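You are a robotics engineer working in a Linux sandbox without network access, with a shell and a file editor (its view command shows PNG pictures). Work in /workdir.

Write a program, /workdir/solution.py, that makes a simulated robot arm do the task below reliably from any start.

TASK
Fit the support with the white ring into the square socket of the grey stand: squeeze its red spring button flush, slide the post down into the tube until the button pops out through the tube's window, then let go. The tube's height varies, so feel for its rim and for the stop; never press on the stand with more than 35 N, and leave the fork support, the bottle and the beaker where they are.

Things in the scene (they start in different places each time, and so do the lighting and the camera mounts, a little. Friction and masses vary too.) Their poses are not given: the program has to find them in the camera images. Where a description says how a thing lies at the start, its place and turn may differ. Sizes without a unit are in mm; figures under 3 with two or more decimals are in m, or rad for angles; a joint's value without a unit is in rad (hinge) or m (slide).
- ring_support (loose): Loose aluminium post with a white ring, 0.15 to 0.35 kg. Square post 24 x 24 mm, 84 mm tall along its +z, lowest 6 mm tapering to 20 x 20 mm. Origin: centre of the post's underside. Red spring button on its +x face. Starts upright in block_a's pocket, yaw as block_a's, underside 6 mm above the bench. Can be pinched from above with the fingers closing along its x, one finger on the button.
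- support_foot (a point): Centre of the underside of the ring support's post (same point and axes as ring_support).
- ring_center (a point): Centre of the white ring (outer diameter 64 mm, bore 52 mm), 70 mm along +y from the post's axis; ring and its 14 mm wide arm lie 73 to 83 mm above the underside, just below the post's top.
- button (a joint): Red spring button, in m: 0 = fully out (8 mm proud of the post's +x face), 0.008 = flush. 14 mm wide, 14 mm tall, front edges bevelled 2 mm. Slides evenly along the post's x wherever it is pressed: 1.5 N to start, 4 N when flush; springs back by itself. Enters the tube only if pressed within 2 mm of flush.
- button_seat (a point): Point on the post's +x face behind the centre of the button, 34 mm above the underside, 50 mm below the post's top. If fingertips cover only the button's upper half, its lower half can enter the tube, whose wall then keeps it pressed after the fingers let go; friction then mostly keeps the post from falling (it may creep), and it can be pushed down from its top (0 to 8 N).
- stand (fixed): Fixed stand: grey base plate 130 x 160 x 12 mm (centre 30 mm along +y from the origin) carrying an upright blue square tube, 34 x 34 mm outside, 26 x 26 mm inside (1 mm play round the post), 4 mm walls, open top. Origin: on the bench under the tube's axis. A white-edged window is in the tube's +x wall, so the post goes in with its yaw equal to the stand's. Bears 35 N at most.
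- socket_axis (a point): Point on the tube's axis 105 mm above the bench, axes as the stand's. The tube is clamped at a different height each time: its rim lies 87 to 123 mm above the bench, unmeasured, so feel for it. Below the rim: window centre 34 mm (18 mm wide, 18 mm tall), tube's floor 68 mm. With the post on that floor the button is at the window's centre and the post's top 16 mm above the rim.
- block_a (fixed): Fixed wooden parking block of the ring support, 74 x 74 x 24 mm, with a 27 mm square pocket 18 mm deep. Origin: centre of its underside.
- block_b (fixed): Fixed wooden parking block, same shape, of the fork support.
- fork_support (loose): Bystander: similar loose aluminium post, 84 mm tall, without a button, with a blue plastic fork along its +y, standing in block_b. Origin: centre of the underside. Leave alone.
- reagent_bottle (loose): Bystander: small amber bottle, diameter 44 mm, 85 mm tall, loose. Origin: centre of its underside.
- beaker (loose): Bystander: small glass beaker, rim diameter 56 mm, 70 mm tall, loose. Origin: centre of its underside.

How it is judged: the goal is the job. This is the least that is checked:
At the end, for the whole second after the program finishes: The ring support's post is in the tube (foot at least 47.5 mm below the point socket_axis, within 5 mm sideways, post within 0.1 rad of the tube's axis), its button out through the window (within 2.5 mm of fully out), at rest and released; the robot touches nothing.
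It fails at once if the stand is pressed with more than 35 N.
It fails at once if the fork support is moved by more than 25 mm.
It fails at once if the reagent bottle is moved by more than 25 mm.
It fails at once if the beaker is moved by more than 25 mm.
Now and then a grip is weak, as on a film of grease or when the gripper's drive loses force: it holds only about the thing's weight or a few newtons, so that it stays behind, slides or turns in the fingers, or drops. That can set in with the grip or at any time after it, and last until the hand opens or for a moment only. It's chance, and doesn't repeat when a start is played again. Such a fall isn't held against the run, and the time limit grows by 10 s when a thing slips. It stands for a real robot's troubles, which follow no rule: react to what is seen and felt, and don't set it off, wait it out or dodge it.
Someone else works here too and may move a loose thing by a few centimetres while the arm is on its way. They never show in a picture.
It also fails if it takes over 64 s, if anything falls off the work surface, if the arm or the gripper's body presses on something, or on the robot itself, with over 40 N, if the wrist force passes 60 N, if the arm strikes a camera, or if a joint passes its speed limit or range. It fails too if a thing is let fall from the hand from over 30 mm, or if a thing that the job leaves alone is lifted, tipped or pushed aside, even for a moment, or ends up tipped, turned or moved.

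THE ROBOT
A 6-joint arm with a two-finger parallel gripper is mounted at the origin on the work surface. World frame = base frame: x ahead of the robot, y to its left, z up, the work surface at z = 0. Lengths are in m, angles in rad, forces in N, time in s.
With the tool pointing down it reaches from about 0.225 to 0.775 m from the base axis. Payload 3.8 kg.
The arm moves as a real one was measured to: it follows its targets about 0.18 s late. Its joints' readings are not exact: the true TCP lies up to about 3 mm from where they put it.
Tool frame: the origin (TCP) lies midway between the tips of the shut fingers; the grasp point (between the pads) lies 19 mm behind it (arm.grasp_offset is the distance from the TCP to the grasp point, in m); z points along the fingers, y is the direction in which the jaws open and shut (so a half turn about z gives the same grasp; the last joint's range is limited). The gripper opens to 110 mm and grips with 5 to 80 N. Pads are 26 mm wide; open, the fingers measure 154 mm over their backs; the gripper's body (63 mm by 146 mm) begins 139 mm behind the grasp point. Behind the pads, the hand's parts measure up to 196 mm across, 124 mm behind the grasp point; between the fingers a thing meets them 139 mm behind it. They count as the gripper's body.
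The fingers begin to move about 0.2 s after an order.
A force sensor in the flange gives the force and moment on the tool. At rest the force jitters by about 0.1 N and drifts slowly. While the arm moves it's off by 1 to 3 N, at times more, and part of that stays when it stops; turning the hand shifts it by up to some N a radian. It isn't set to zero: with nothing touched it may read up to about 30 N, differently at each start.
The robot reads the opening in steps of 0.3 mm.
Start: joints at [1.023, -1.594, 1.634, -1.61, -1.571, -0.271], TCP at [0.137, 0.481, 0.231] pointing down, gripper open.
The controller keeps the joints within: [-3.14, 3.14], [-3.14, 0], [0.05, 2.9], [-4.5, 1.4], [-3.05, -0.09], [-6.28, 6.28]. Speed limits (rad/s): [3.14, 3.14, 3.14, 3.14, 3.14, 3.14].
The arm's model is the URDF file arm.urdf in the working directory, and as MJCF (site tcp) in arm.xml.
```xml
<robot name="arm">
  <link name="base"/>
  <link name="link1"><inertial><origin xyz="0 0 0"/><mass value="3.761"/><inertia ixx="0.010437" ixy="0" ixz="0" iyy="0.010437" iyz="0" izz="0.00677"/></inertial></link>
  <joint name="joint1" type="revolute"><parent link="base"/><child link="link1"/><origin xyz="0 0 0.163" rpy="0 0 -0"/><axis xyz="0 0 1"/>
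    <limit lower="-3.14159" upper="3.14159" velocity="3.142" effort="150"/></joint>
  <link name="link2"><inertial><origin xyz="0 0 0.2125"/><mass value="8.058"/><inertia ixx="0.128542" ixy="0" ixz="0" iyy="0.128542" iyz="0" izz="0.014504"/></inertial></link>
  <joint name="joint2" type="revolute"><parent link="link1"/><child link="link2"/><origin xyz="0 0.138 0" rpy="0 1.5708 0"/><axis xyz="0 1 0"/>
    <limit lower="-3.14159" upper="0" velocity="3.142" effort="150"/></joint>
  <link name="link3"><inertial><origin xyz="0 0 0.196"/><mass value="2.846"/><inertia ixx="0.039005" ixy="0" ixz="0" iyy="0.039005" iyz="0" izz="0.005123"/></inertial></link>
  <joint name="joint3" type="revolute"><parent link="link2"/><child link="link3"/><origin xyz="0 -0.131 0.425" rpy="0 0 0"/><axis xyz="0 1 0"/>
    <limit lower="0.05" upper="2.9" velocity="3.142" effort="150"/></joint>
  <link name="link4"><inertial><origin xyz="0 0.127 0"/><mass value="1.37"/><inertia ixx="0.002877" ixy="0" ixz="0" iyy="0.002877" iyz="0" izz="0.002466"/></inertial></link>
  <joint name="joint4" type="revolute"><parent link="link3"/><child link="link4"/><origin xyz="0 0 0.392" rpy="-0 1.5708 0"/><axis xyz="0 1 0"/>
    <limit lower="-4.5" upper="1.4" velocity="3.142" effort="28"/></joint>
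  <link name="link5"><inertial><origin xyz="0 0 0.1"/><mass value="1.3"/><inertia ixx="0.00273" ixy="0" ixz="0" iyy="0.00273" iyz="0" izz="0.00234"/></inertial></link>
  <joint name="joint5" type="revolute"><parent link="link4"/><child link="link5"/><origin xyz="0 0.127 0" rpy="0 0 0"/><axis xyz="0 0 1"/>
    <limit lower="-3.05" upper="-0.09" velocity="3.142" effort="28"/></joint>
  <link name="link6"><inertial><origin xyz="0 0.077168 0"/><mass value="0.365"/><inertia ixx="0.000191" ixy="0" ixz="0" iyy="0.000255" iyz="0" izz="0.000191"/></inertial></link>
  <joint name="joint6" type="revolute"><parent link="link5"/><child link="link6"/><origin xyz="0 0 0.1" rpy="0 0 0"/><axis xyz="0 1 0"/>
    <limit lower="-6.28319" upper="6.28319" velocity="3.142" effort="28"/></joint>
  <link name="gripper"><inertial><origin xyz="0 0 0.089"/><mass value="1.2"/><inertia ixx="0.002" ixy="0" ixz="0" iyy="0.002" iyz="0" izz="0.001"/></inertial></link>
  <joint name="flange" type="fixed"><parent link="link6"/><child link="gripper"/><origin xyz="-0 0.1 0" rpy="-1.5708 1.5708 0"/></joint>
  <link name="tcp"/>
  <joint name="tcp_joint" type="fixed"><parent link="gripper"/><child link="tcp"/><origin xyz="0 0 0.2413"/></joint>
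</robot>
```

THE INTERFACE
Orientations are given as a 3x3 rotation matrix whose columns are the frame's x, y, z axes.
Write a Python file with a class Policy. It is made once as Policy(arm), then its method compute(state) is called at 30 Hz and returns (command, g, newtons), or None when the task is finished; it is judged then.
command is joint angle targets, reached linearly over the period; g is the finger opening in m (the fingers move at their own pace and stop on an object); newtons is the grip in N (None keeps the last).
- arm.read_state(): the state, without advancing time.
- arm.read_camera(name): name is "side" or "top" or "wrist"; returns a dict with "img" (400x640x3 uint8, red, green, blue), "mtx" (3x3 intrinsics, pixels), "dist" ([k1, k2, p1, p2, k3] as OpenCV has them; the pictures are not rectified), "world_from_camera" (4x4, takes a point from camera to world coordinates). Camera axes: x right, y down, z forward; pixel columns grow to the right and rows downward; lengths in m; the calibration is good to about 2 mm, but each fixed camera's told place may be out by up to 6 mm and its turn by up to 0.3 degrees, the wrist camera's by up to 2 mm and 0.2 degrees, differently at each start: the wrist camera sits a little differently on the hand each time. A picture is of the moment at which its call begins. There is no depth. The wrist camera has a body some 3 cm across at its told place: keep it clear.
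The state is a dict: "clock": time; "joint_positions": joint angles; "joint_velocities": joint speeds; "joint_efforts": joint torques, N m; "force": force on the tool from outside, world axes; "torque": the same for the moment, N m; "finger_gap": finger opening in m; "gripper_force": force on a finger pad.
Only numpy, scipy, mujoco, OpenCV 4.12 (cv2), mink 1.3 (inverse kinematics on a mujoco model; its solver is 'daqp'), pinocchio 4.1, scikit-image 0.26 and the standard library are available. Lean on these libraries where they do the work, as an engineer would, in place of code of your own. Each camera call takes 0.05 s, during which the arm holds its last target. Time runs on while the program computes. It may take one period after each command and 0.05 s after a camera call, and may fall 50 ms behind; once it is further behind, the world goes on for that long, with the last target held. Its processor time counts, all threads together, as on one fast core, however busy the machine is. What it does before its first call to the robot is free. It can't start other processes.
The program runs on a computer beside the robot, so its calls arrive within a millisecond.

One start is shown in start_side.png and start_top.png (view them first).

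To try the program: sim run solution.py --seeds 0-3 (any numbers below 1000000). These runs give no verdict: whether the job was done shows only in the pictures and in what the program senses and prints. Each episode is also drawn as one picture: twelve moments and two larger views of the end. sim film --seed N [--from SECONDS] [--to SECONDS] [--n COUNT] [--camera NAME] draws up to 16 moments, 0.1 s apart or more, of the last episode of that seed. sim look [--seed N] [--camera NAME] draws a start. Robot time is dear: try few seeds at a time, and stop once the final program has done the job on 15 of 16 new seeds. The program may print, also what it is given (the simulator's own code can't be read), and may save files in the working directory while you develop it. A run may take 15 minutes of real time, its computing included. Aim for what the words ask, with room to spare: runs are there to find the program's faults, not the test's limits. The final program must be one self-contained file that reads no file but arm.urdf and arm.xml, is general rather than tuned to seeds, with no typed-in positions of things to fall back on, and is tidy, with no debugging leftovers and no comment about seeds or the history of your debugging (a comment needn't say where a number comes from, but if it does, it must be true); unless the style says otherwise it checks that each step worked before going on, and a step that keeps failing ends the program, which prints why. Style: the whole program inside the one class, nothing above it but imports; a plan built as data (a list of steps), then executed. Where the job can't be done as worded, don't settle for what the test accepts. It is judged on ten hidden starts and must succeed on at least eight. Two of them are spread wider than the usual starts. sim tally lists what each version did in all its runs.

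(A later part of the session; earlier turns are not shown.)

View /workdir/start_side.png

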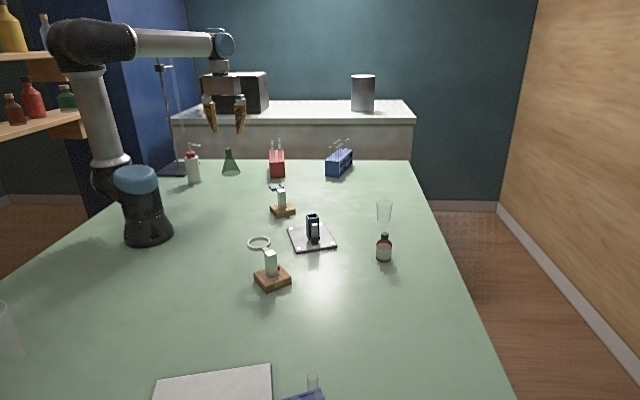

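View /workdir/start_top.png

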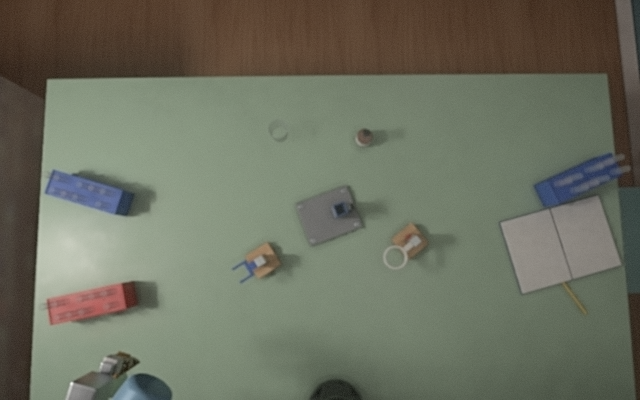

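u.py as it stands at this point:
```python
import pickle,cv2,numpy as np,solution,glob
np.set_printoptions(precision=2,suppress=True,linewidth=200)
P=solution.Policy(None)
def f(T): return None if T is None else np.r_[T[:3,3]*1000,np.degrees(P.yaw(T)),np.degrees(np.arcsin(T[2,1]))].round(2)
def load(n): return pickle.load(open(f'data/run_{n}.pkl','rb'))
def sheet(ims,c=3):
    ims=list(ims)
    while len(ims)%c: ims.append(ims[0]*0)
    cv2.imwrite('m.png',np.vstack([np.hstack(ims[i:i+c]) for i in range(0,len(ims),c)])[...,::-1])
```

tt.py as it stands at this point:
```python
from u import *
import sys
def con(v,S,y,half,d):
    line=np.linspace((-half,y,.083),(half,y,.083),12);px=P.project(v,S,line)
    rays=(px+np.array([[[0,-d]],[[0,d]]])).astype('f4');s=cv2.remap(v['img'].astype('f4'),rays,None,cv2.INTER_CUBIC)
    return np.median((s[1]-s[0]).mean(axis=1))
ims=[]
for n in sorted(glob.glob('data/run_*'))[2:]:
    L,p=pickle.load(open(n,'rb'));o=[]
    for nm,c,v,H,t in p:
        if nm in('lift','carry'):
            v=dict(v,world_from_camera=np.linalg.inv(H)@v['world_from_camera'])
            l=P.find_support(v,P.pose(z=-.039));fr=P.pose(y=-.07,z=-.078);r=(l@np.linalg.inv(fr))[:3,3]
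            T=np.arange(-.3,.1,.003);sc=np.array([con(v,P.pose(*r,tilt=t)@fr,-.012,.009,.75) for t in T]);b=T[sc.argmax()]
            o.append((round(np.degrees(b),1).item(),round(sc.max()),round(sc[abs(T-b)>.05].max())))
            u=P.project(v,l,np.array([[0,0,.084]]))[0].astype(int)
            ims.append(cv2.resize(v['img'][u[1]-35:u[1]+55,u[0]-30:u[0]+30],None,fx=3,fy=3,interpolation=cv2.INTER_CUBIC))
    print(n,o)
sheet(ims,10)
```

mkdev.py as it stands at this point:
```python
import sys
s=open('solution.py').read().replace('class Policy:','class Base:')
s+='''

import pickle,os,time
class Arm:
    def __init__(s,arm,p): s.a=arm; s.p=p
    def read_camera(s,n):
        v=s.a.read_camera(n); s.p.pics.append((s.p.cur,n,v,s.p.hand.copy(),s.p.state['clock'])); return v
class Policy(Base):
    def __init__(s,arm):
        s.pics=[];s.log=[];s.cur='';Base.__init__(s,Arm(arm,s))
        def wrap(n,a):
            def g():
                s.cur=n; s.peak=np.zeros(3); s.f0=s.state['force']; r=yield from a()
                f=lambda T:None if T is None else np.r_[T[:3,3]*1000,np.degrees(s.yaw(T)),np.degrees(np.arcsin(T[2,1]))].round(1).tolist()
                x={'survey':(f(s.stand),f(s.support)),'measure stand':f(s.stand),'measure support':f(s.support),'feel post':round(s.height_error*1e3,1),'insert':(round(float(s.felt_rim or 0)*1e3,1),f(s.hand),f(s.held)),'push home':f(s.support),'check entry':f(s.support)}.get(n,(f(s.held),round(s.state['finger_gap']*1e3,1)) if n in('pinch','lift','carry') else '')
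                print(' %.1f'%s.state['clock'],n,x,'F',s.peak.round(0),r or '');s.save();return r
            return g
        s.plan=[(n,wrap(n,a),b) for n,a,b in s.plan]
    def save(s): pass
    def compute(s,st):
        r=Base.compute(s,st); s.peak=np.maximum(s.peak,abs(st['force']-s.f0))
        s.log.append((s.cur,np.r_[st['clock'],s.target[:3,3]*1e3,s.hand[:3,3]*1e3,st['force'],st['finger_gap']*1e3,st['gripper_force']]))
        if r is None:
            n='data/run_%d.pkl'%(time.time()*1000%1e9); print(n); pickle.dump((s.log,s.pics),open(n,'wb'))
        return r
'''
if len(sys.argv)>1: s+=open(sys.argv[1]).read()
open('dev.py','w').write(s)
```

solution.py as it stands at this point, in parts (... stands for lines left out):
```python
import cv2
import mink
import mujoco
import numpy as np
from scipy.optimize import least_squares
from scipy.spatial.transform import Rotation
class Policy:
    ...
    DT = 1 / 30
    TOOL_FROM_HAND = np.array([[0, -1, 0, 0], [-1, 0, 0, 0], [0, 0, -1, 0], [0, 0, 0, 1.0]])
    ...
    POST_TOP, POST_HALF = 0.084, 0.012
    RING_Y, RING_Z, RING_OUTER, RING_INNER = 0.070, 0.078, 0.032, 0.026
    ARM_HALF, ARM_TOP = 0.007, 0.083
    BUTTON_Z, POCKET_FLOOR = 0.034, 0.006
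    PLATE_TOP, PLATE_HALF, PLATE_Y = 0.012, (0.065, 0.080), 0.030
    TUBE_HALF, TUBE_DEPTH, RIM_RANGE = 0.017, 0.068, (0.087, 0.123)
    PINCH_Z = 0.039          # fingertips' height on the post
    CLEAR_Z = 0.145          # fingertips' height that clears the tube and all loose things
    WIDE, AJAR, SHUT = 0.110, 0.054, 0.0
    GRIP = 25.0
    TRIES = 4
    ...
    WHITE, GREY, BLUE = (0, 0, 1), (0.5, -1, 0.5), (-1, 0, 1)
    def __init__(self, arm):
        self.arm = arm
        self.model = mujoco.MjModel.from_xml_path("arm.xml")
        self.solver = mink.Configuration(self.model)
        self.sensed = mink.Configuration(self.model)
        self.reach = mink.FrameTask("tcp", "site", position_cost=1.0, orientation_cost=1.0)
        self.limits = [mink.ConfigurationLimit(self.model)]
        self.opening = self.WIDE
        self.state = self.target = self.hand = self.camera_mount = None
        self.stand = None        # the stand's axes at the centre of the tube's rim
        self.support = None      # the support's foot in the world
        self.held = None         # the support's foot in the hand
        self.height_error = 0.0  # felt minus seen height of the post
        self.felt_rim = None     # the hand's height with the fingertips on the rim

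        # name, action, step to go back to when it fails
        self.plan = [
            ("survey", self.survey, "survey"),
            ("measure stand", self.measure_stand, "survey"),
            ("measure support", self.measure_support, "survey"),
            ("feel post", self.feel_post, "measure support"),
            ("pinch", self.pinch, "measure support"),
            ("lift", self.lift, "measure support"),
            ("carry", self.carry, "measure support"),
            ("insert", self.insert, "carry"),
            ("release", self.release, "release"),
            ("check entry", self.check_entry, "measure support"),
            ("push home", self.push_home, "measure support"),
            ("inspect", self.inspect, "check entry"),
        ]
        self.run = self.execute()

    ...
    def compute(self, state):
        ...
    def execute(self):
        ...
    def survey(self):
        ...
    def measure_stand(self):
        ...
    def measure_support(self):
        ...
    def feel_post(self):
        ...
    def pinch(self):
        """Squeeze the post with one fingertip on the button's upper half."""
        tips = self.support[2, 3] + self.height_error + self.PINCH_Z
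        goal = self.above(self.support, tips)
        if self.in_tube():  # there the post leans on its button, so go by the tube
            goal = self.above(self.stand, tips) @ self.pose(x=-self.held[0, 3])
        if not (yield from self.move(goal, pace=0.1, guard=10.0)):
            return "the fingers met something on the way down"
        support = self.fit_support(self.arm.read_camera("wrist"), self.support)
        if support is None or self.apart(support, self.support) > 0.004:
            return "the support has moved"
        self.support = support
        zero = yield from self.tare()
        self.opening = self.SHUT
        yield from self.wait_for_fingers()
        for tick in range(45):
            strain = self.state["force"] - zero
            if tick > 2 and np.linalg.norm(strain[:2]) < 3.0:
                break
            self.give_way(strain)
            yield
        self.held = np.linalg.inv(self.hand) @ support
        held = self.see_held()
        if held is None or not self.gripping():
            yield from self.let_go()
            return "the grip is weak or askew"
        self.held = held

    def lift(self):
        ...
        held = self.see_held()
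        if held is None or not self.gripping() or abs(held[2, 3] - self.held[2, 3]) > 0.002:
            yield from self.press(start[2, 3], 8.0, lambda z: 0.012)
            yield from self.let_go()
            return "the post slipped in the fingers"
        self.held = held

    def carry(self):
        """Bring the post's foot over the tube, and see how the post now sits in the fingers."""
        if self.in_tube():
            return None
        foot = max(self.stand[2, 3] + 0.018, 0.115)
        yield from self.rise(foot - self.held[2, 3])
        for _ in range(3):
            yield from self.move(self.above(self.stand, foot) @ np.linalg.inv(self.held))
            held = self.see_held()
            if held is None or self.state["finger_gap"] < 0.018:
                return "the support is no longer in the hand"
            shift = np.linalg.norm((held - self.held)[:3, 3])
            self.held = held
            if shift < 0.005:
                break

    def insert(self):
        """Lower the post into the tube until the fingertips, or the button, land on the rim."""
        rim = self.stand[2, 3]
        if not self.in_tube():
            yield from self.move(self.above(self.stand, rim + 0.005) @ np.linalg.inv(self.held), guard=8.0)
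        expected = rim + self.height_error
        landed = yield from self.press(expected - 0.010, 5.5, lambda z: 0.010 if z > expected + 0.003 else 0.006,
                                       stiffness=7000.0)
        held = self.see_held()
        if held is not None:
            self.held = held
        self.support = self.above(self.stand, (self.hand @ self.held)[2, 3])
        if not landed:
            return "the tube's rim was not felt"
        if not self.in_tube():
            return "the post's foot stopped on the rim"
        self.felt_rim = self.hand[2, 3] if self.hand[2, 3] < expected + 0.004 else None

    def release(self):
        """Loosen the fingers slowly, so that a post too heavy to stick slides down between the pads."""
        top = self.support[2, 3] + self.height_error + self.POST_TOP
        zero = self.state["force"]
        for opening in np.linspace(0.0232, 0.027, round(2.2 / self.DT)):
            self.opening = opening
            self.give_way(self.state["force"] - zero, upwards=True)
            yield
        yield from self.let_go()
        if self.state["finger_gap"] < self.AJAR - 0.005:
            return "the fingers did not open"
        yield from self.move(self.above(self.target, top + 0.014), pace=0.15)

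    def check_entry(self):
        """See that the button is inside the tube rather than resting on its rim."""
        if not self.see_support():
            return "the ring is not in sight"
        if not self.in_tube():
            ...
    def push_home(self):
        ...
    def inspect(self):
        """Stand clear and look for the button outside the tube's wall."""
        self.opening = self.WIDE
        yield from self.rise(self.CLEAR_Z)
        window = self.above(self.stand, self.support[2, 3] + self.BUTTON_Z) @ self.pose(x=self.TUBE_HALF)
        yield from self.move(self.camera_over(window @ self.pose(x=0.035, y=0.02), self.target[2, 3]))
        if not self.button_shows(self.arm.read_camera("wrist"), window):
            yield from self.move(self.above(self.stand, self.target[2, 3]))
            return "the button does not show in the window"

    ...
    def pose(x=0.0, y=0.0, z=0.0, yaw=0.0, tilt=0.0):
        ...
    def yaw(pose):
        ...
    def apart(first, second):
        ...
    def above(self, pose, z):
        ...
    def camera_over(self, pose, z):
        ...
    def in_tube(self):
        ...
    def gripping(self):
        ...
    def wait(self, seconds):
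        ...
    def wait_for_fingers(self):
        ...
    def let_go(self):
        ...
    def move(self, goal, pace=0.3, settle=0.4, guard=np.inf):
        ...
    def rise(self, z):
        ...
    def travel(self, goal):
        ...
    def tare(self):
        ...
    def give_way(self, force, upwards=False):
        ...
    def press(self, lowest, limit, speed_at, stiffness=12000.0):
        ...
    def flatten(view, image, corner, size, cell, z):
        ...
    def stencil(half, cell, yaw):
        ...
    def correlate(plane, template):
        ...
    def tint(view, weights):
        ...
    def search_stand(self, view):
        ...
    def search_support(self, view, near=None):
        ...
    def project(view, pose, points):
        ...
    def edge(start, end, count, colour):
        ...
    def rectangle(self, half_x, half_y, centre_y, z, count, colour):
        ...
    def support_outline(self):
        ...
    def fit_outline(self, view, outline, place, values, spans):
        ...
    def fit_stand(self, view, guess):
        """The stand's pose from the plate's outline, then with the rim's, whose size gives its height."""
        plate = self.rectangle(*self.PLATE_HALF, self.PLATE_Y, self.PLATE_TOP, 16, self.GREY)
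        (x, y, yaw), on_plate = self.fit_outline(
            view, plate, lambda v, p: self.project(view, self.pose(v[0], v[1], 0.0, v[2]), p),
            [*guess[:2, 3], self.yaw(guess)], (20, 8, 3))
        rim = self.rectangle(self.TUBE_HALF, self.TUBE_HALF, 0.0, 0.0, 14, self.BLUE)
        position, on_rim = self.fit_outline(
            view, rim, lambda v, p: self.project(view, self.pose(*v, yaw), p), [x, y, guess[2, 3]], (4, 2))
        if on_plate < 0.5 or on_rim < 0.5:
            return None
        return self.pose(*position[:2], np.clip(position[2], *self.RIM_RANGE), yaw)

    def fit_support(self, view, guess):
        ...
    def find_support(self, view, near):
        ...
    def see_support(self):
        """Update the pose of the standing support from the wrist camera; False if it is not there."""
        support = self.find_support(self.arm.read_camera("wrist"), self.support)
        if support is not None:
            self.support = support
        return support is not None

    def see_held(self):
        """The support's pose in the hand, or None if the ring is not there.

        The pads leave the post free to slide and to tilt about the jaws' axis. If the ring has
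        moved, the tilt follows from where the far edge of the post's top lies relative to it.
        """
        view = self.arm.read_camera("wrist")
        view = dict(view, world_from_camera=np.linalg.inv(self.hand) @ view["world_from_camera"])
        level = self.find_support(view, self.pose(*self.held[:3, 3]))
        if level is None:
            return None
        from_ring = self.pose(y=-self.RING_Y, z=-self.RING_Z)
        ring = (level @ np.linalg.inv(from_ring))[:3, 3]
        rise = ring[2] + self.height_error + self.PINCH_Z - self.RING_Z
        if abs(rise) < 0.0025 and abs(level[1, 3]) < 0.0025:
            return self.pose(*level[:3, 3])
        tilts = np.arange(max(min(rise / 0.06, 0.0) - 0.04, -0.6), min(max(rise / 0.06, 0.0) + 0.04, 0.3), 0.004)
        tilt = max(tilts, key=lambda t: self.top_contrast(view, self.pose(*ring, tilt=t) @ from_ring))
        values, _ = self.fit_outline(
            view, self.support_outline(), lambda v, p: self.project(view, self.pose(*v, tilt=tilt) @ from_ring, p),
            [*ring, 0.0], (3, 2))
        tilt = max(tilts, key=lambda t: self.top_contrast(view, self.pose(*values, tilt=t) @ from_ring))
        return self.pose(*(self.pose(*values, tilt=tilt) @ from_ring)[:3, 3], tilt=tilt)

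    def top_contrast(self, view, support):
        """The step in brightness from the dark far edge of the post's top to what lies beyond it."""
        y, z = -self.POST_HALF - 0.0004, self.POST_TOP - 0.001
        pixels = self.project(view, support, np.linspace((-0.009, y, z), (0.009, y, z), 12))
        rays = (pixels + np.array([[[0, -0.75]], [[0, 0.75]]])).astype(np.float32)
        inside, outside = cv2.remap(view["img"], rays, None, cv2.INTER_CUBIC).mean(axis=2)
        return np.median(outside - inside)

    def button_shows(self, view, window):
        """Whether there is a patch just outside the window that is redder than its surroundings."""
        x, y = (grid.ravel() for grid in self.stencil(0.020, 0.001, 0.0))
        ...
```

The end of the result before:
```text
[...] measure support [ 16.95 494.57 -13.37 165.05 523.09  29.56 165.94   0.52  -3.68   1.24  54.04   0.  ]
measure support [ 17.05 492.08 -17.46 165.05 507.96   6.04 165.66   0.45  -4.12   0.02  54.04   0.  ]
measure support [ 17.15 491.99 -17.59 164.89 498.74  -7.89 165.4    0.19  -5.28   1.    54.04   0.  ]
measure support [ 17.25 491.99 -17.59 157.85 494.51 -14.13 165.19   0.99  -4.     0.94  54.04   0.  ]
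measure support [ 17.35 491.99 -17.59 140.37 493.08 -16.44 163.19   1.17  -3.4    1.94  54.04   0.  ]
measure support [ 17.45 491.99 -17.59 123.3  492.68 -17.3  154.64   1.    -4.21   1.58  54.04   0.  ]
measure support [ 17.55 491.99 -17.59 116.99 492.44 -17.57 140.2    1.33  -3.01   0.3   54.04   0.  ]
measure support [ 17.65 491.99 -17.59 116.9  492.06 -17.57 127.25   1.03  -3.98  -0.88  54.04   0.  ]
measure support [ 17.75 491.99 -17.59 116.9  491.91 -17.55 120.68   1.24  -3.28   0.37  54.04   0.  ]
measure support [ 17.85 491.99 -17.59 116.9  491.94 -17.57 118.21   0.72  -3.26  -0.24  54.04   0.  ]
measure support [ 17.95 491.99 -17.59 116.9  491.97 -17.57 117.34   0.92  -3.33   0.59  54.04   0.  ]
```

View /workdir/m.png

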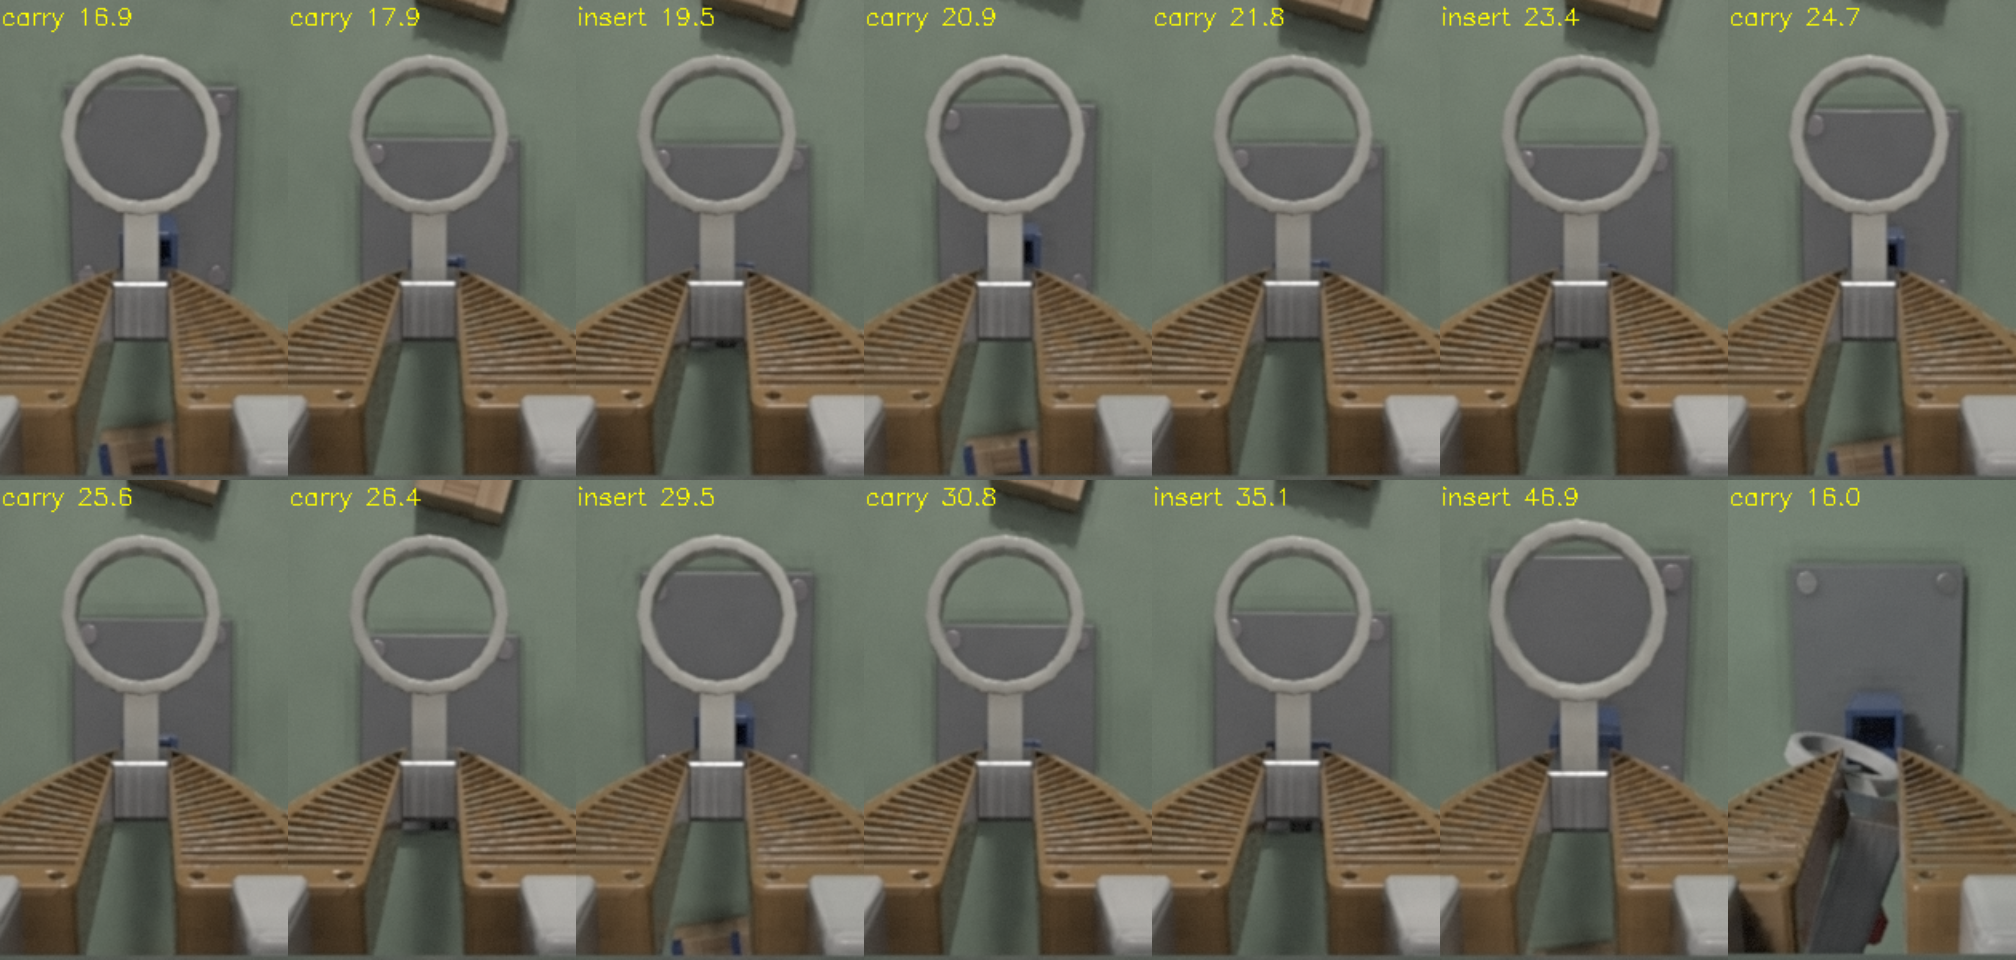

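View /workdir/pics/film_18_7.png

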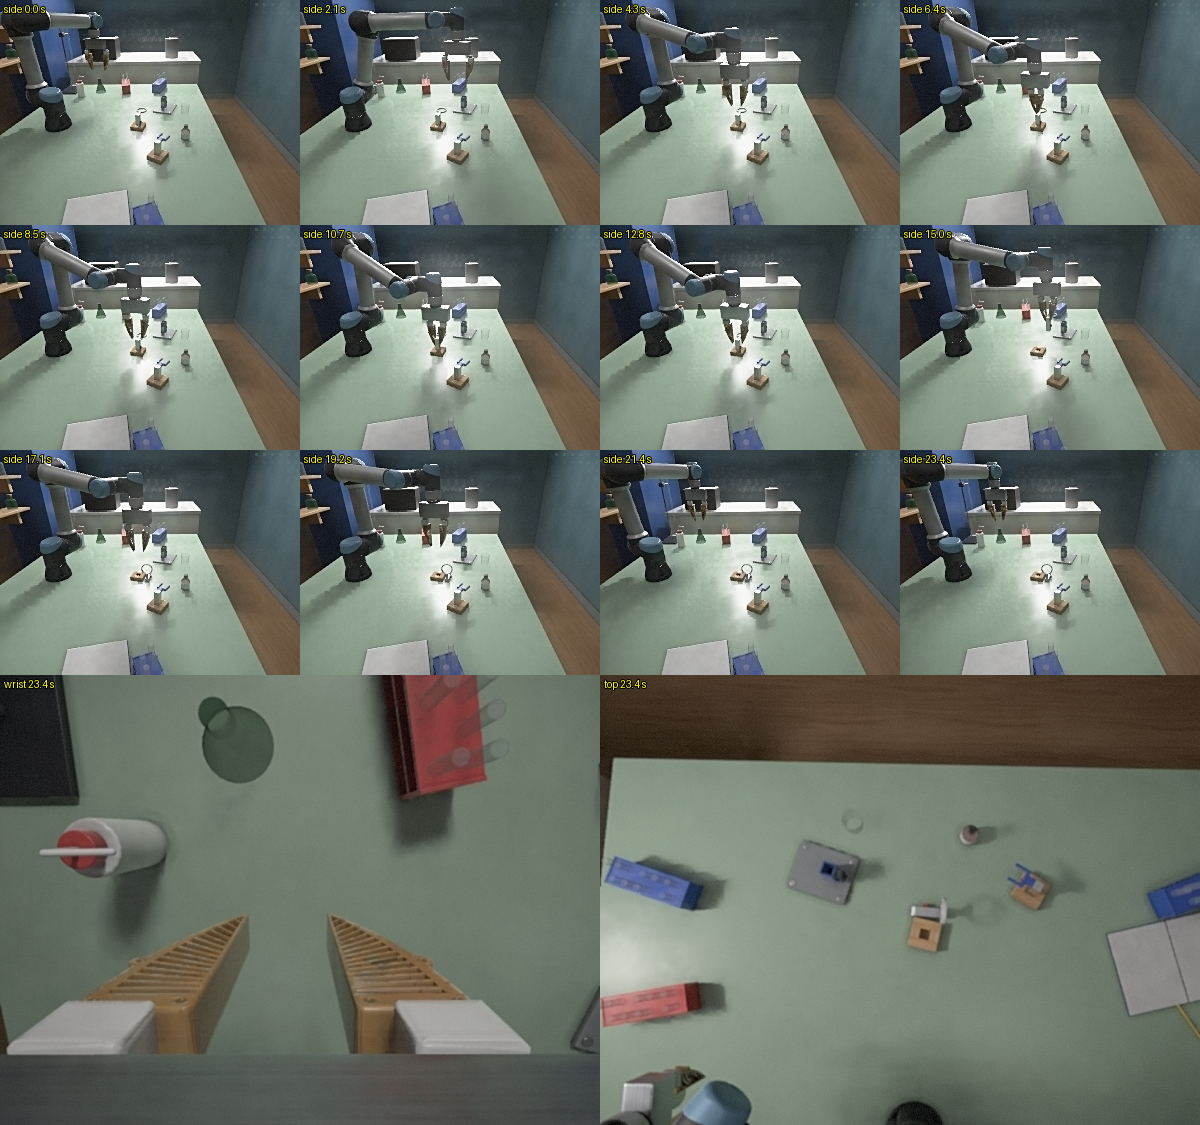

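```bash
cd /workdir; cat > tt.py <<'E'
from u import *
def est(v,H,zr,free):
    v=dict(v,world_from_camera=np.linalg.inv(H)@v['world_from_camera'])
    l=P.find_support(v,P.pose(z=-.045));fr=P.pose(y=-.07,z=-.078);r=(l@np.linalg.inv(fr))[:3,3]
    O=P.support_outline();O[:64,2]=zr
    def scan(r):
        T=np.arange(.05,-.4,-.004);sc=np.array([P.top_contrast(v,P.pose(*r,tilt=t)@fr) for t in T]);i=np.argmax(sc>=min(10,sc.max()/2));return T[i+sc[i:i+10].argmax()]
    t=scan(r)
    for k in range(2):
        def pl(x,p):
            p=p.copy()
            if free:p[:64,1]=.07+(p[:64,1]-.07)*x[4]
            return P.project(v,P.pose(*x[:4],tilt=t)@fr,p)
        x,_=P.fit_outline(v,O,pl,[*r,0,1],(3,2));r=x[:3];t=scan(r)
    return round(np.degrees(t),1).item(),round((P.pose(*r,tilt=t)@fr)[1,3]*1e3,1).item(),round(x[4],3).item()
for zr in(.078,.08):
  for free in(0,1):
    print(zr,free)
    L,p=load(225699693);print([est(x[2],x[3],zr,free) for x in p if x[0] in('carry','insert')][:12:2])
    print([est(x[2],x[3],zr,free) for n in sorted(glob.glob('data/run_*'))[2:9] for x in pickle.load(open(n,'rb'))[1] if x[0]=='carry'])
E
python tt.py
```

```text
0.078 0
[(-10.0, -11.3, 1.0), (2.4, 3.6, 1.0), (-12.3, -13.4, 1.0), (-10.4, -11.8, 1.0), (-14.8, -15.6, 1.0), (-12.5, -13.7, 1.0)]
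[(2.2, 2.5, 1.0), (2.2, 3.0, 1.0), (0.8, 1.3, 1.0), (2.4, 3.3, 1.0), (0.8, 1.3, 1.0), (1.7, 1.7, 1.0), (1.5, 2.2, 1.0)]
0.078 1
[(-9.1, -10.3, 0.994), (-15.7, -16.8, 1.023), (-13.2, -14.3, 1.014), (-10.0, -11.2, 0.999), (-9.1, -10.8, 0.985), (-13.9, -15.0, 1.016)]
[(1.9, 2.2, 1.005), (1.9, 2.7, 1.003), (0.6, 0.9, 0.999), (2.2, 3.0, 1.003), (0.8, 1.3, 1.0), (1.5, 1.4, 1.005), (1.5, 2.1, 1.001)]
0.08 0
[(-10.9, -12.6, 1.0), (-15.2, -16.8, 1.0), (-12.9, -14.5, 1.0), (-11.6, -13.3, 1.0), (-15.0, -16.2, 1.0), (-12.7, -14.2, 1.0)]
[(0.6, 0.4, 1.0), (0.3, 0.6, 1.0), (-1.0, -1.1, 1.0), (0.6, 0.9, 1.0), (-0.8, -0.8, 1.0), (-0.1, -0.7, 1.0), (-0.3, -0.3, 1.0)]
0.08 1
[(-10.9, -12.7, 0.998), (-14.3, -16.6, 0.981), (-15.5, -17.0, 1.021), (-11.8, -13.6, 1.004), (-13.6, -15.8, 0.982), (-16.6, -18.1, 1.026)]
[(0.3, 0.1, 1.005), (0.3, 0.6, 1.001), (-1.3, -1.4, 1.002), (0.3, 0.6, 1.003), (-1.0, -1.1, 1.002), (-0.3, -1.0, 1.004), (-0.3, -0.2, 1.001)]
```

```bash
cd /workdir; python - <<'E'
s=open('solution.py').read()
def rep(a,b):
    global s
    assert s.count(a)==1,(s.count(a),a); s=s.replace(a,b)
def between(a,b,new):
    global s
    i=s.index(a);j=s.index(b,i); s=s[:i]+new+s[j:]
rep("""            ("insert", self.insert, "carry"),""","""            ("aim", self.aim, "carry"),
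            ("insert", self.insert, "carry"),""")
rep("TRIES = 4","TRIES = 5")
rep("""        self.felt_rim = None  ""","""        self.misses = 0          # times the foot has landed on the rim with this grip
        self.felt_rim = None  """)
rep("""        self.held = np.linalg.inv(self.hand) @ support
""","""        self.held, self.misses = self.pose(*(np.linalg.inv(self.hand) @ support)[:3, 3]), 0
""")
between("    def carry","    def release",'''    def carry(self):
        """Bring the post over the tube, high enough to clear everything even if it slides."""
        if self.in_tube():
            return None
        foot = max(self.stand[2, 3], self.POCKET_FLOOR + self.POST_TOP) + 0.012
        height = foot + self.POST_TOP
        if self.apart(self.target, self.stand) > 0.04:
            yield from self.rise(height)
            yield from self.move(self.above(self.stand, height), pace=0.35, settle=0.2)
        else:
            yield from self.rise(foot - self.held[2, 3])
        if self.state["finger_gap"] < 0.012:
            return "the support has dropped out of the hand"

    def aim(self):
        """Hold the post upright just above the tube, however it now sits in the fingers."""
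        if self.in_tube():
            return None
        for height in (0.015, 0.007):
            held = self.see_held()
            if held is None:
                return "the ring cannot be made out in the hand"
            self.held = held
            goal = self.above(self.stand, self.stand[2, 3] + height) @ np.linalg.inv(held)
            if not (yield from self.move(goal, pace=0.15, settle=0.25, guard=8.0)):
                return "the post met something above the tube"

    def insert(self):
        """Lower the post into the tube until the fingertips, or the button, land on the rim."""
        rim = self.stand[2, 3] + self.height_error
        landed = yield from self.press(rim - 0.008, 5.5, lambda z: 0.010 if z > rim + 0.004 else 0.006,
                                       stiffness=7000.0)
        held = self.see_held()
        if held is not None:
            self.held = held
        self.support = self.above(self.stand, (self.hand @ self.held)[2, 3])
        if not landed:
            return "the tube's rim was not felt"
        if not self.in_tube():
            # The tilt is the least certain part of the grip: try to either side of it in turn.
            self.misses += 1
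            turn = self.pose(tilt=-0.06 * self.misses * (-1) ** self.misses)
            self.held = self.held @ np.linalg.inv(self.from_ring) @ turn @ self.from_ring
            return "the post's foot stopped on the rim"
        self.felt_rim = self.hand[2, 3] if self.hand[2, 3] < rim + 0.006 else None

''')
rep("""        self.opening = self.WIDE
        self.state""","""        self.from_ring = self.pose(y=-self.RING_Y, z=-self.RING_Z)  # the foot seen from the ring's centre
        self.opening = self.WIDE
        self.state""")
between("    def see_held","    def top_contrast",'''    def see_held(self):
        """The support's pose in the hand, or None if the ring is not there.

        The pads leave the post free to slide and to tilt about the jaws' axis. The tilt is taken to
        be the same as before unless the ring has moved.
        """
        view = self.arm.read_camera("wrist")
        view = dict(view, world_from_camera=np.linalg.inv(self.hand) @ view["world_from_camera"])
        to_ring = np.linalg.inv(self.from_ring)
        former = (self.held @ to_ring)[:3, 3]
        level = self.find_support(view, self.pose(*former) @ self.from_ring)
        if level is None:
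            return None
        ring = (level @ to_ring)[:3, 3]
        tilt = np.arcsin(self.held[2, 1])
        if np.linalg.norm((ring - former)[1:]) > 0.003:
            tilt = self.estimate_tilt(view, ring)
        held = self.pose(*ring, self.yaw(level), tilt) @ self.from_ring
        return self.pose(*held[:3, 3], tilt=tilt)

    def estimate_tilt(self, view, ring):
        """The tilt about the ring's centre that puts the far edge of the post's top where it is seen."""
        rise = ring[2] + self.height_error + self.PINCH_Z - self.RING_Z
        lowest, highest = np.clip(np.sort([0.0, rise / self.RING_Y]) + (-0.04, 0.04), -0.35, 0.2)
        tilts = np.arange(highest, lowest, -0.004)
        contrast = np.array([self.top_contrast(view, self.pose(*ring, tilt=t) @ self.from_ring) for t in tilts])
        first = np.argmax(contrast >= min(10.0, contrast.max() / 2))  # later edges belong to the background
        return tilts[first + contrast[first:first + 10].argmax()]

''')
rep("""        rim = self.rectangle(self.TUBE_HALF, self.TUBE_HALF, 0.0, 0.0, 14, self.BLUE)""","""        half = self.TUBE_HALF + 0.0002  # the blue bleeds a little beyond the wall
        rim = self.rectangle(half, half, 0.0, 0.0, 14, self.BLUE)""")
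rep("-self.POST_HALF - 0.0004, self.POST_TOP - 0.001","-self.POST_HALF - 0.0003, self.POST_TOP - 0.001")
open('solution.py','w').write(s)
E
sed -i "s/'pinch','lift','carry'/'pinch','lift','aim'/" mkdev.py; python mkdev.py x2.py; sim run dev.py --seeds 3,7
```

```text
seed 3: ran (63.43 s, 0.05 s of it while the program computed)
  peaks (forces smoothed over 0.04 s; joint_speed as a share of its limit): {'wrist_N': 12.96, 'joint_speed': 0.53}
  printed:
     0.0 survey ([560.0, -98.0, 105.0, 0.0, 0.0], [579.4, 154.9, 6.0, -15.0, 0.0]) F [0. 0. 0.] 
     3.7 measure stand [560.9, -96.0, 111.4, 1.9, 0.0] F [2. 3. 2.] 
     5.8 measure support [579.2, 156.6, 7.3, -14.1, 0.0] F [1. 3. 2.] 
     9.2 feel post -0.9 F [1. 1. 6.] 
     11.1 pinch ([-0.3, 0.2, -37.8, 0.0, 0.0], 22.8) F [3. 1. 3.] 
     13.1 lift ([-0.3, 0.2, -37.8, 0.0, 0.0], 53.1) F [3. 1. 9.] the post slipped in the fingers
    13.1 s: 'lift' failed (the post slipped in the fingers); back to 'measure support'
     14.0 measure support [578.1, 156.6, 7.0, -13.8, 0.0] F [1. 1. 1.] 
     17.4 feel post -0.7 F [1. 1. 4.] 
     19.3 pinch ([-0.4, 0.2, -37.7, 0.0, 0.0], 22.8) F [2. 2. 2.] 
    emulated -9.740282517223996 0.008
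     22.4 lift ([-0.4, 0.3, -38.1, 0.0, 0.0], 22.8) F [2. 1. 5.] 
     25.0 carry  F [2. 3. 2.] the support has dropped out of the hand
    25.0 s: 'carry' failed (the support has dropped out of the hand); back to 'measure support'
     27.1 measure support [577.9, 156.7, 7.1, -13.6, 0.0] F [2. 3. 2.] 
     30.4 feel post -0.9 F [1. 1. 4.] 
     32.4 pinch ([-0.5, 0.2, -37.5, 0.0, 0.0], 22.8) F [2. 1. 2.] 
     33.0 lift ([-0.5, 0.3, -37.7, 0.0, 0.0], 22.8) F [2. 1. 4.] 
     35.6 carry  F [3. 3. 2.] 
     37.2 aim ([-0.4, 0.3, -37.5, 0.0, 0.0], 22.8) F [1. 2. 2.] 
     41.0 insert (0.0, [561.2, -96.1, 125.1, 1.9, 0.0], [-0.4, 0.2, -36.9, 0.0, 0.0]) F [1. 1. 9.] 
     44.7 release  F [2. 1. 4.] 
     44.7 check entry [555.7, -96.0, 85.0, 1.7, 0.0] F [0. 0. 0.] the button rests on the rim
    44.7 s: 'check entry' failed (the button rests on the rim); back to 'measure support'
     45.5 measure support [555.7, -96.0, 85.3, 1.8, 0.0] F [0. 1. 1.] 
     48.9 feel post -1.2 F [1. 1. 4.] 
     50.8 pinch ([-0.8, 0.4, -36.4, 0.0, 0.0], 22.8) F [1. 1. 2.] 
     50.8 lift ([-0.8, 0.4, -36.4, 0.0, 0.0], 22.8) F [0. 0. 0.] 
     50.8 carry  F [0. 0. 0.] 
     50.8 aim ([-0.8, 0.4, -36.4, 0.0, 0.0], 22.8) F [0. 0. 0.] 
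     53.0 insert (111.4, [561.5, -95.9, 111.4, 1.9, 0.0], [-0.8, 0.3, -36.2, 0.0, 0.0]) F [3. 1. 7.] 
     56.7 release  F [4. 1. 6.] 
     56.8 check entry [562.0, -95.8, 47.2, 1.7, 0.0] F [0. 0. 0.] 
     60.8 push home [562.0, -95.8, 45.2, 1.7, 0.0] F [ 2.  1. 14.] 
     62.1 inspect  F [1. 1. 2.] 
    Done: the post is on the stop and the button shows in the window.
    data/run_225972657.pkl
seed 7: ran (43.9 s, 0.05 s of it while the program computed)
  peaks (forces smoothed over 0.04 s; joint_speed as a share of its limit): {'wrist_N': 13.15, 'joint_speed': 0.33}
  printed:
     0.0 survey ([636.0, 222.0, 105.0, -18.0, 0.0], [489.3, -15.7, 6.0, -13.0, 0.0]) F [0. 0. 0.] 
     3.1 measure stand [639.1, 224.9, 105.7, -16.4, 0.0] F [3. 2. 3.] 
     4.9 measure support [492.0, -17.8, 7.9, -11.3, 0.0] F [2. 4. 1.] 
     8.3 feel post -1.2 F [1. 2. 6.] 
     10.3 pinch ([-0.8, 0.4, -38.1, 0.0, 0.0], 22.8) F [2. 1. 3.] 
    emulated -4.583662361046586 0.02
     13.3 lift ([-0.8, 0.4, -38.3, 0.0, 0.0], 22.1) F [2. 1. 5.] 
     15.9 carry  F [2. 3. 5.] 
     17.4 aim ([-1.2, -7.1, -58.4, 0.0, -5.0], 22.1) F [1. 1. 1.] 
     21.3 insert (0.0, [640.6, 226.3, 138.8, -16.4, 5.0], [-1.2, -7.1, -58.4, 0.0, -5.0]) F [1. 1. 6.] 
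     24.9 release  F [1. 1. 3.] 
     24.9 check entry [633.7, 226.9, 76.5, -16.5, 0.0] F [0. 0. 0.] the button rests on the rim
    24.9 s: 'check entry' failed (the button rests on the rim); back to 'measure support'
     25.7 measure support [633.7, 226.9, 77.2, -16.6, 0.0] F [1. 1. 1.] 
     29.0 feel post -0.4 F [1. 1. 4.] 
     30.9 pinch ([-1.3, 0.5, -36.7, 0.0, 0.0], 22.8) F [1. 1. 2.] 
     30.9 lift ([-1.3, 0.5, -36.7, 0.0, 0.0], 22.8) F [0. 0. 0.] 
     30.9 carry  F [0. 0. 0.] 
     30.9 aim ([-1.3, 0.5, -36.7, 0.0, 0.0], 22.8) F [0. 0. 0.] 
     33.2 insert (103.9, [640.3, 224.5, 103.9, -16.4, 0.0], [-1.3, 0.5, -36.7, 0.0, 0.0]) F [2. 1. 7.] 
     37.0 release  F [5. 1. 7.] 
     37.1 check entry [640.2, 224.5, 39.5, -15.9, 0.0] F [0. 0. 0.] 
     41.2 push home [640.2, 224.5, 37.2, -15.9, 0.0] F [ 1.  1. 14.] 
     42.5 inspect  F [2. 2. 2.] 
    Done: the post is on the stop and the button shows in the window.
    data/run_225956393.pkl
seed 3 drawn, picture: /workdir/pics/film_20_3.png
seed 7 drawn, picture: /workdir/pics/film_20_7.png
2 run
```

```bash
cd /workdir; python - <<'E'
from u import *
L,p=load(225972657)
for n,r in L[::2]:
    if 10.6<r[0]<12.2 or 22<r[0]<23.2 or 40<r[0]<41.1:print(n,r)
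print([(round(r[0],1),r[-2].round(1),r[-1].round(1)) for n,r in L[::15] if 32<r[0]<41])
ims=[]
for nm,c,v,H,t in p:
    if nm in('lift','aim','insert'):
        im=v['img'][50:290,230:390].copy();cv2.putText(im,'%s %.1f'%(nm,t),(0,15),0,.5,(255,255,0));ims.append(cv2.resize(im,None,fx=2.5,fy=2.5))
sheet(ims,4)
E
```

View /workdir/m.png

```text
pinch [ 10.63 579.2  156.58  45.43 579.2  156.6   45.46   1.39   0.27   0.47  54.04   0.  ]
pinch [ 10.7  579.2  156.58  45.43 579.2  156.59  45.45   1.81  -0.23   0.62  54.04   0.  ]
pinch [ 10.77 579.2  156.58  45.43 579.2  156.57  45.43   1.84  -0.18   0.5   54.04   0.  ]
pinch [ 10.83 579.2  156.58  45.43 579.17 156.59  45.41   1.69   0.06   0.4   39.82   0.09]
pinch [ 10.9  579.2  156.58  45.43 579.41 156.56  45.6    1.19  -1.51   0.66  22.75  24.91]
pinch [ 10.97 579.2  156.58  45.43 579.36 156.53  45.56   2.29  -0.06   1.34  22.75  24.92]
pinch [ 11.03 579.2  156.58  45.43 579.37 156.58  45.56   2.12  -0.04   1.42  22.75  24.92]
lift [ 11.1  579.2  156.58  45.52 579.37 156.56  45.59   2.42  -0.25   1.5   22.75  24.92]
lift [ 11.22 579.2  156.58  47.06 579.35 156.55  45.57   2.17  -0.17   0.75  22.75  24.92]
lift [ 11.28 579.2  156.58  50.43 579.29 156.55  45.67   2.1   -0.04  -0.98  22.75  24.88]
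lift [ 11.35 579.2  156.58  53.8  578.96 156.58  46.16   1.65   0.36  -2.62  22.75  24.87]
lift [ 11.42 579.2  156.58  55.35 578.93 156.57  47.93   1.97  -0.22  -2.57  22.75  24.87]
lift [ 11.48 579.2  156.58  55.43 578.98 156.58  50.38   1.    -0.01  -2.67  22.75  24.87]
lift [ 11.55 579.2  156.58  55.43 579.09 156.57  52.55   1.8   -0.16  -2.11  22.75  24.87]
lift [ 11.62 579.2  156.58  55.43 579.12 156.59  53.88   1.82  -0.17  -1.99  22.75  24.87]
lift [ 11.68 579.2  156.58  55.43 579.09 156.57  54.57   0.88   0.18  -0.7   22.75  25.64]
lift [ 11.75 579.2  156.58  55.43 579.03 156.57  54.84   1.72  -0.13  -3.06  22.75  25.  ]
lift [ 11.87 579.2  156.58  55.43 579.06 156.6   55.14   1.88  -0.27  -2.88  22.75  25.  ]
lift [ 11.93 579.2  156.58  55.03 579.04 156.58  55.19   2.19  -0.07  -2.89  22.75  25.  ]
lift [ 12.   579.2  156.58  54.23 579.02 156.59  55.17   2.12   0.23  -2.41  22.75  25.  ]
lift [ 12.07 579.2  156.58  53.43 579.05 156.6   55.03   1.76  -0.16  -2.58  22.75  25.  ]
lift [ 12.13 579.2  156.58  52.63 579.05 156.6   54.57   2.09   0.23  -2.38  22.75  25.  ]
lift [ 22.07 578.96 159.87  54.04 578.94 159.85  54.03   2.     0.36   0.11  54.04   0.  ]
lift [ 22.13 578.96 159.87  54.04 578.97 159.86  54.03   2.09   0.28  -0.04  54.04   0.  ]
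lift [ 22.2  578.96 159.87  54.04 578.97 159.86  54.05   1.67   0.33   0.    54.04   0.  ]
lift [ 22.27 578.96 159.87  54.04 578.96 159.87  54.01   1.89   0.32   0.23  39.82   0.  ]
lift [ 22.33 578.96 159.87  54.04 578.9  159.9   54.01   1.05   0.24  -1.25  22.75  24.96]
lift [ 22.4  578.96 159.87  54.04 578.88 159.89  53.97   1.51   0.18  -0.5   22.75  24.96]
carry [ 22.47 578.96 159.87  54.22 578.89 159.88  53.99   1.83   0.22  -0.25  22.75  24.96]
carry [ 22.53 578.96 159.87  55.38 578.94 159.88  53.99   3.05  -0.22  -1.08  23.38  13.14]
carry [ 22.6  578.96 159.87  58.21 578.97 159.86  54.13   2.67  -0.14  -0.53  23.38   9.65]
carry [ 22.67 578.96 159.87  63.12 578.95 159.84  54.78   2.83  -0.06  -0.44  23.38   9.45]
carry [ 22.73 578.96 159.87  70.25 578.94 159.81  56.4    3.1   -0.03  -0.91  23.38   9.43]
carry [ 22.8  578.96 159.87  79.56 578.89 159.81  59.5    2.83  -0.55  -1.47  23.38   9.43]
carry [ 22.87 578.96 159.87  90.8  578.89 159.8   64.47   2.38   0.01  -2.12  23.38   9.43]
carry [ 22.93 578.96 159.87 103.6  578.89 159.8   71.4    2.78  -0.5   -1.    23.07   9.43]
carry [ 23.   578.96 159.87 117.49 578.94 159.84  80.32   2.55  -0.43  -1.99  22.44   9.41]
carry [ 23.07 578.96 159.87 131.91 579.03 159.83  91.01   1.99   0.91  -1.57  17.06   3.51]
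carry [ 23.13 578.96 159.87 146.28 579.22 159.82 103.27   2.15   0.05  -0.18   4.11   0.  ]
insert [ 40.03 561.3  -96.29 128.89 561.19 -96.14 130.77   1.24   0.8   -0.8   22.75  25.39]
insert [ 40.1  561.3  -96.29 128.23 561.16 -96.15 130.1    1.34   0.59  -1.7   22.75  25.39]
insert [ 40.17 561.3  -96.29 127.56 561.18 -96.15 129.44   1.28   0.97  -1.72  22.75  25.39]
insert [ 40.23 561.3  -96.29 126.89 561.17 -96.12 128.76   1.17   1.34  -1.65  22.75  25.39]
insert [ 40.3  561.3  -96.29 126.23 561.18 -96.12 128.09   1.26   1.39  -1.58  22.75  25.39]
insert [ 40.37 561.3  -96.29 125.56 561.19 -96.13 127.43   0.79   1.02  -1.52  22.75  25.39]
insert [ 40.43 561.3  -96.29 124.89 561.17 -96.16 126.77   1.45   1.02  -1.85  22.75  25.39]
insert [ 40.5  561.3  -96.29 124.23 561.18 -96.15 126.11   1.61   0.82  -1.68  22.75  25.39]
insert [ 40.57 561.3  -96.29 123.56 561.18 -96.11 125.45   0.76   0.71  -1.41  22.75  25.39]
insert [ 40.63 561.3  -96.29 122.91 561.19 -96.15 124.79   0.71   1.24   2.15  22.75  25.54]
insert [ 40.7  561.3  -96.29 125.43 561.46 -96.2  124.49  -0.05   1.73   6.48  22.75  25.87]
insert [ 40.77 561.3  -96.29 125.43 561.5  -96.2  124.48   0.49   1.86   4.41  22.75  25.83]
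insert [ 40.83 561.3  -96.29 125.43 561.34 -96.15 124.73   0.83   1.66   1.26  22.75  25.63]
insert [ 40.9  561.3  -96.29 125.43 561.26 -96.14 124.97   0.91   1.1   -1.13  22.75  25.49]
release [ 40.97 561.3  -96.29 125.43 561.21 -96.12 125.07   1.41   0.98  -1.74  22.75  25.39]
release [ 41.08 561.3  -96.29 125.43 561.17 -96.13 125.11   1.37   1.01  -1.92  22.75  25.38]
[(np.float64(32.2), np.float64(22.8), np.float64(25.4)), (np.float64(32.8), np.float64(22.8), np.float64(25.4)), (np.float64(33.3), np.float64(22.8), np.float64(25.4)), (np.float64(33.8), np.float64(22.8), np.float64(25.4)), (np.float64(34.3), np.float64(22.8), np.float64(25.4)), (np.float64(34.8), np.float64(22.8), np.float64(25.4)), (np.float64(35.3), np.float64(22.8), np.float64(25.4)), (np.float64(35.8), np.float64(22.8), np.float64(25.4)), (np.float64(36.4), np.float64(22.8), np.float64(25.4)), (np.float64(36.9), np.float64(22.8), np.float64(25.4)), (np.float64(37.4), np.float64(22.8), np.float64(25.4)), (np.float64(37.9), np.float64(22.8), np.float64(25.4)), (np.float64(38.4), np.float64(22.8), np.float64(25.4)), (np.float64(38.9), np.float64(22.8), np.float64(25.4)), (np.float64(39.4), np.float64(22.8), np.float64(25.4)), (np.float64(39.9), np.float64(22.8), np.float64(25.4)), (np.float64(40.4), np.float64(22.8), np.float64(25.4)), (np.float64(40.9), np.float64(22.8), np.float64(25.5))]
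```

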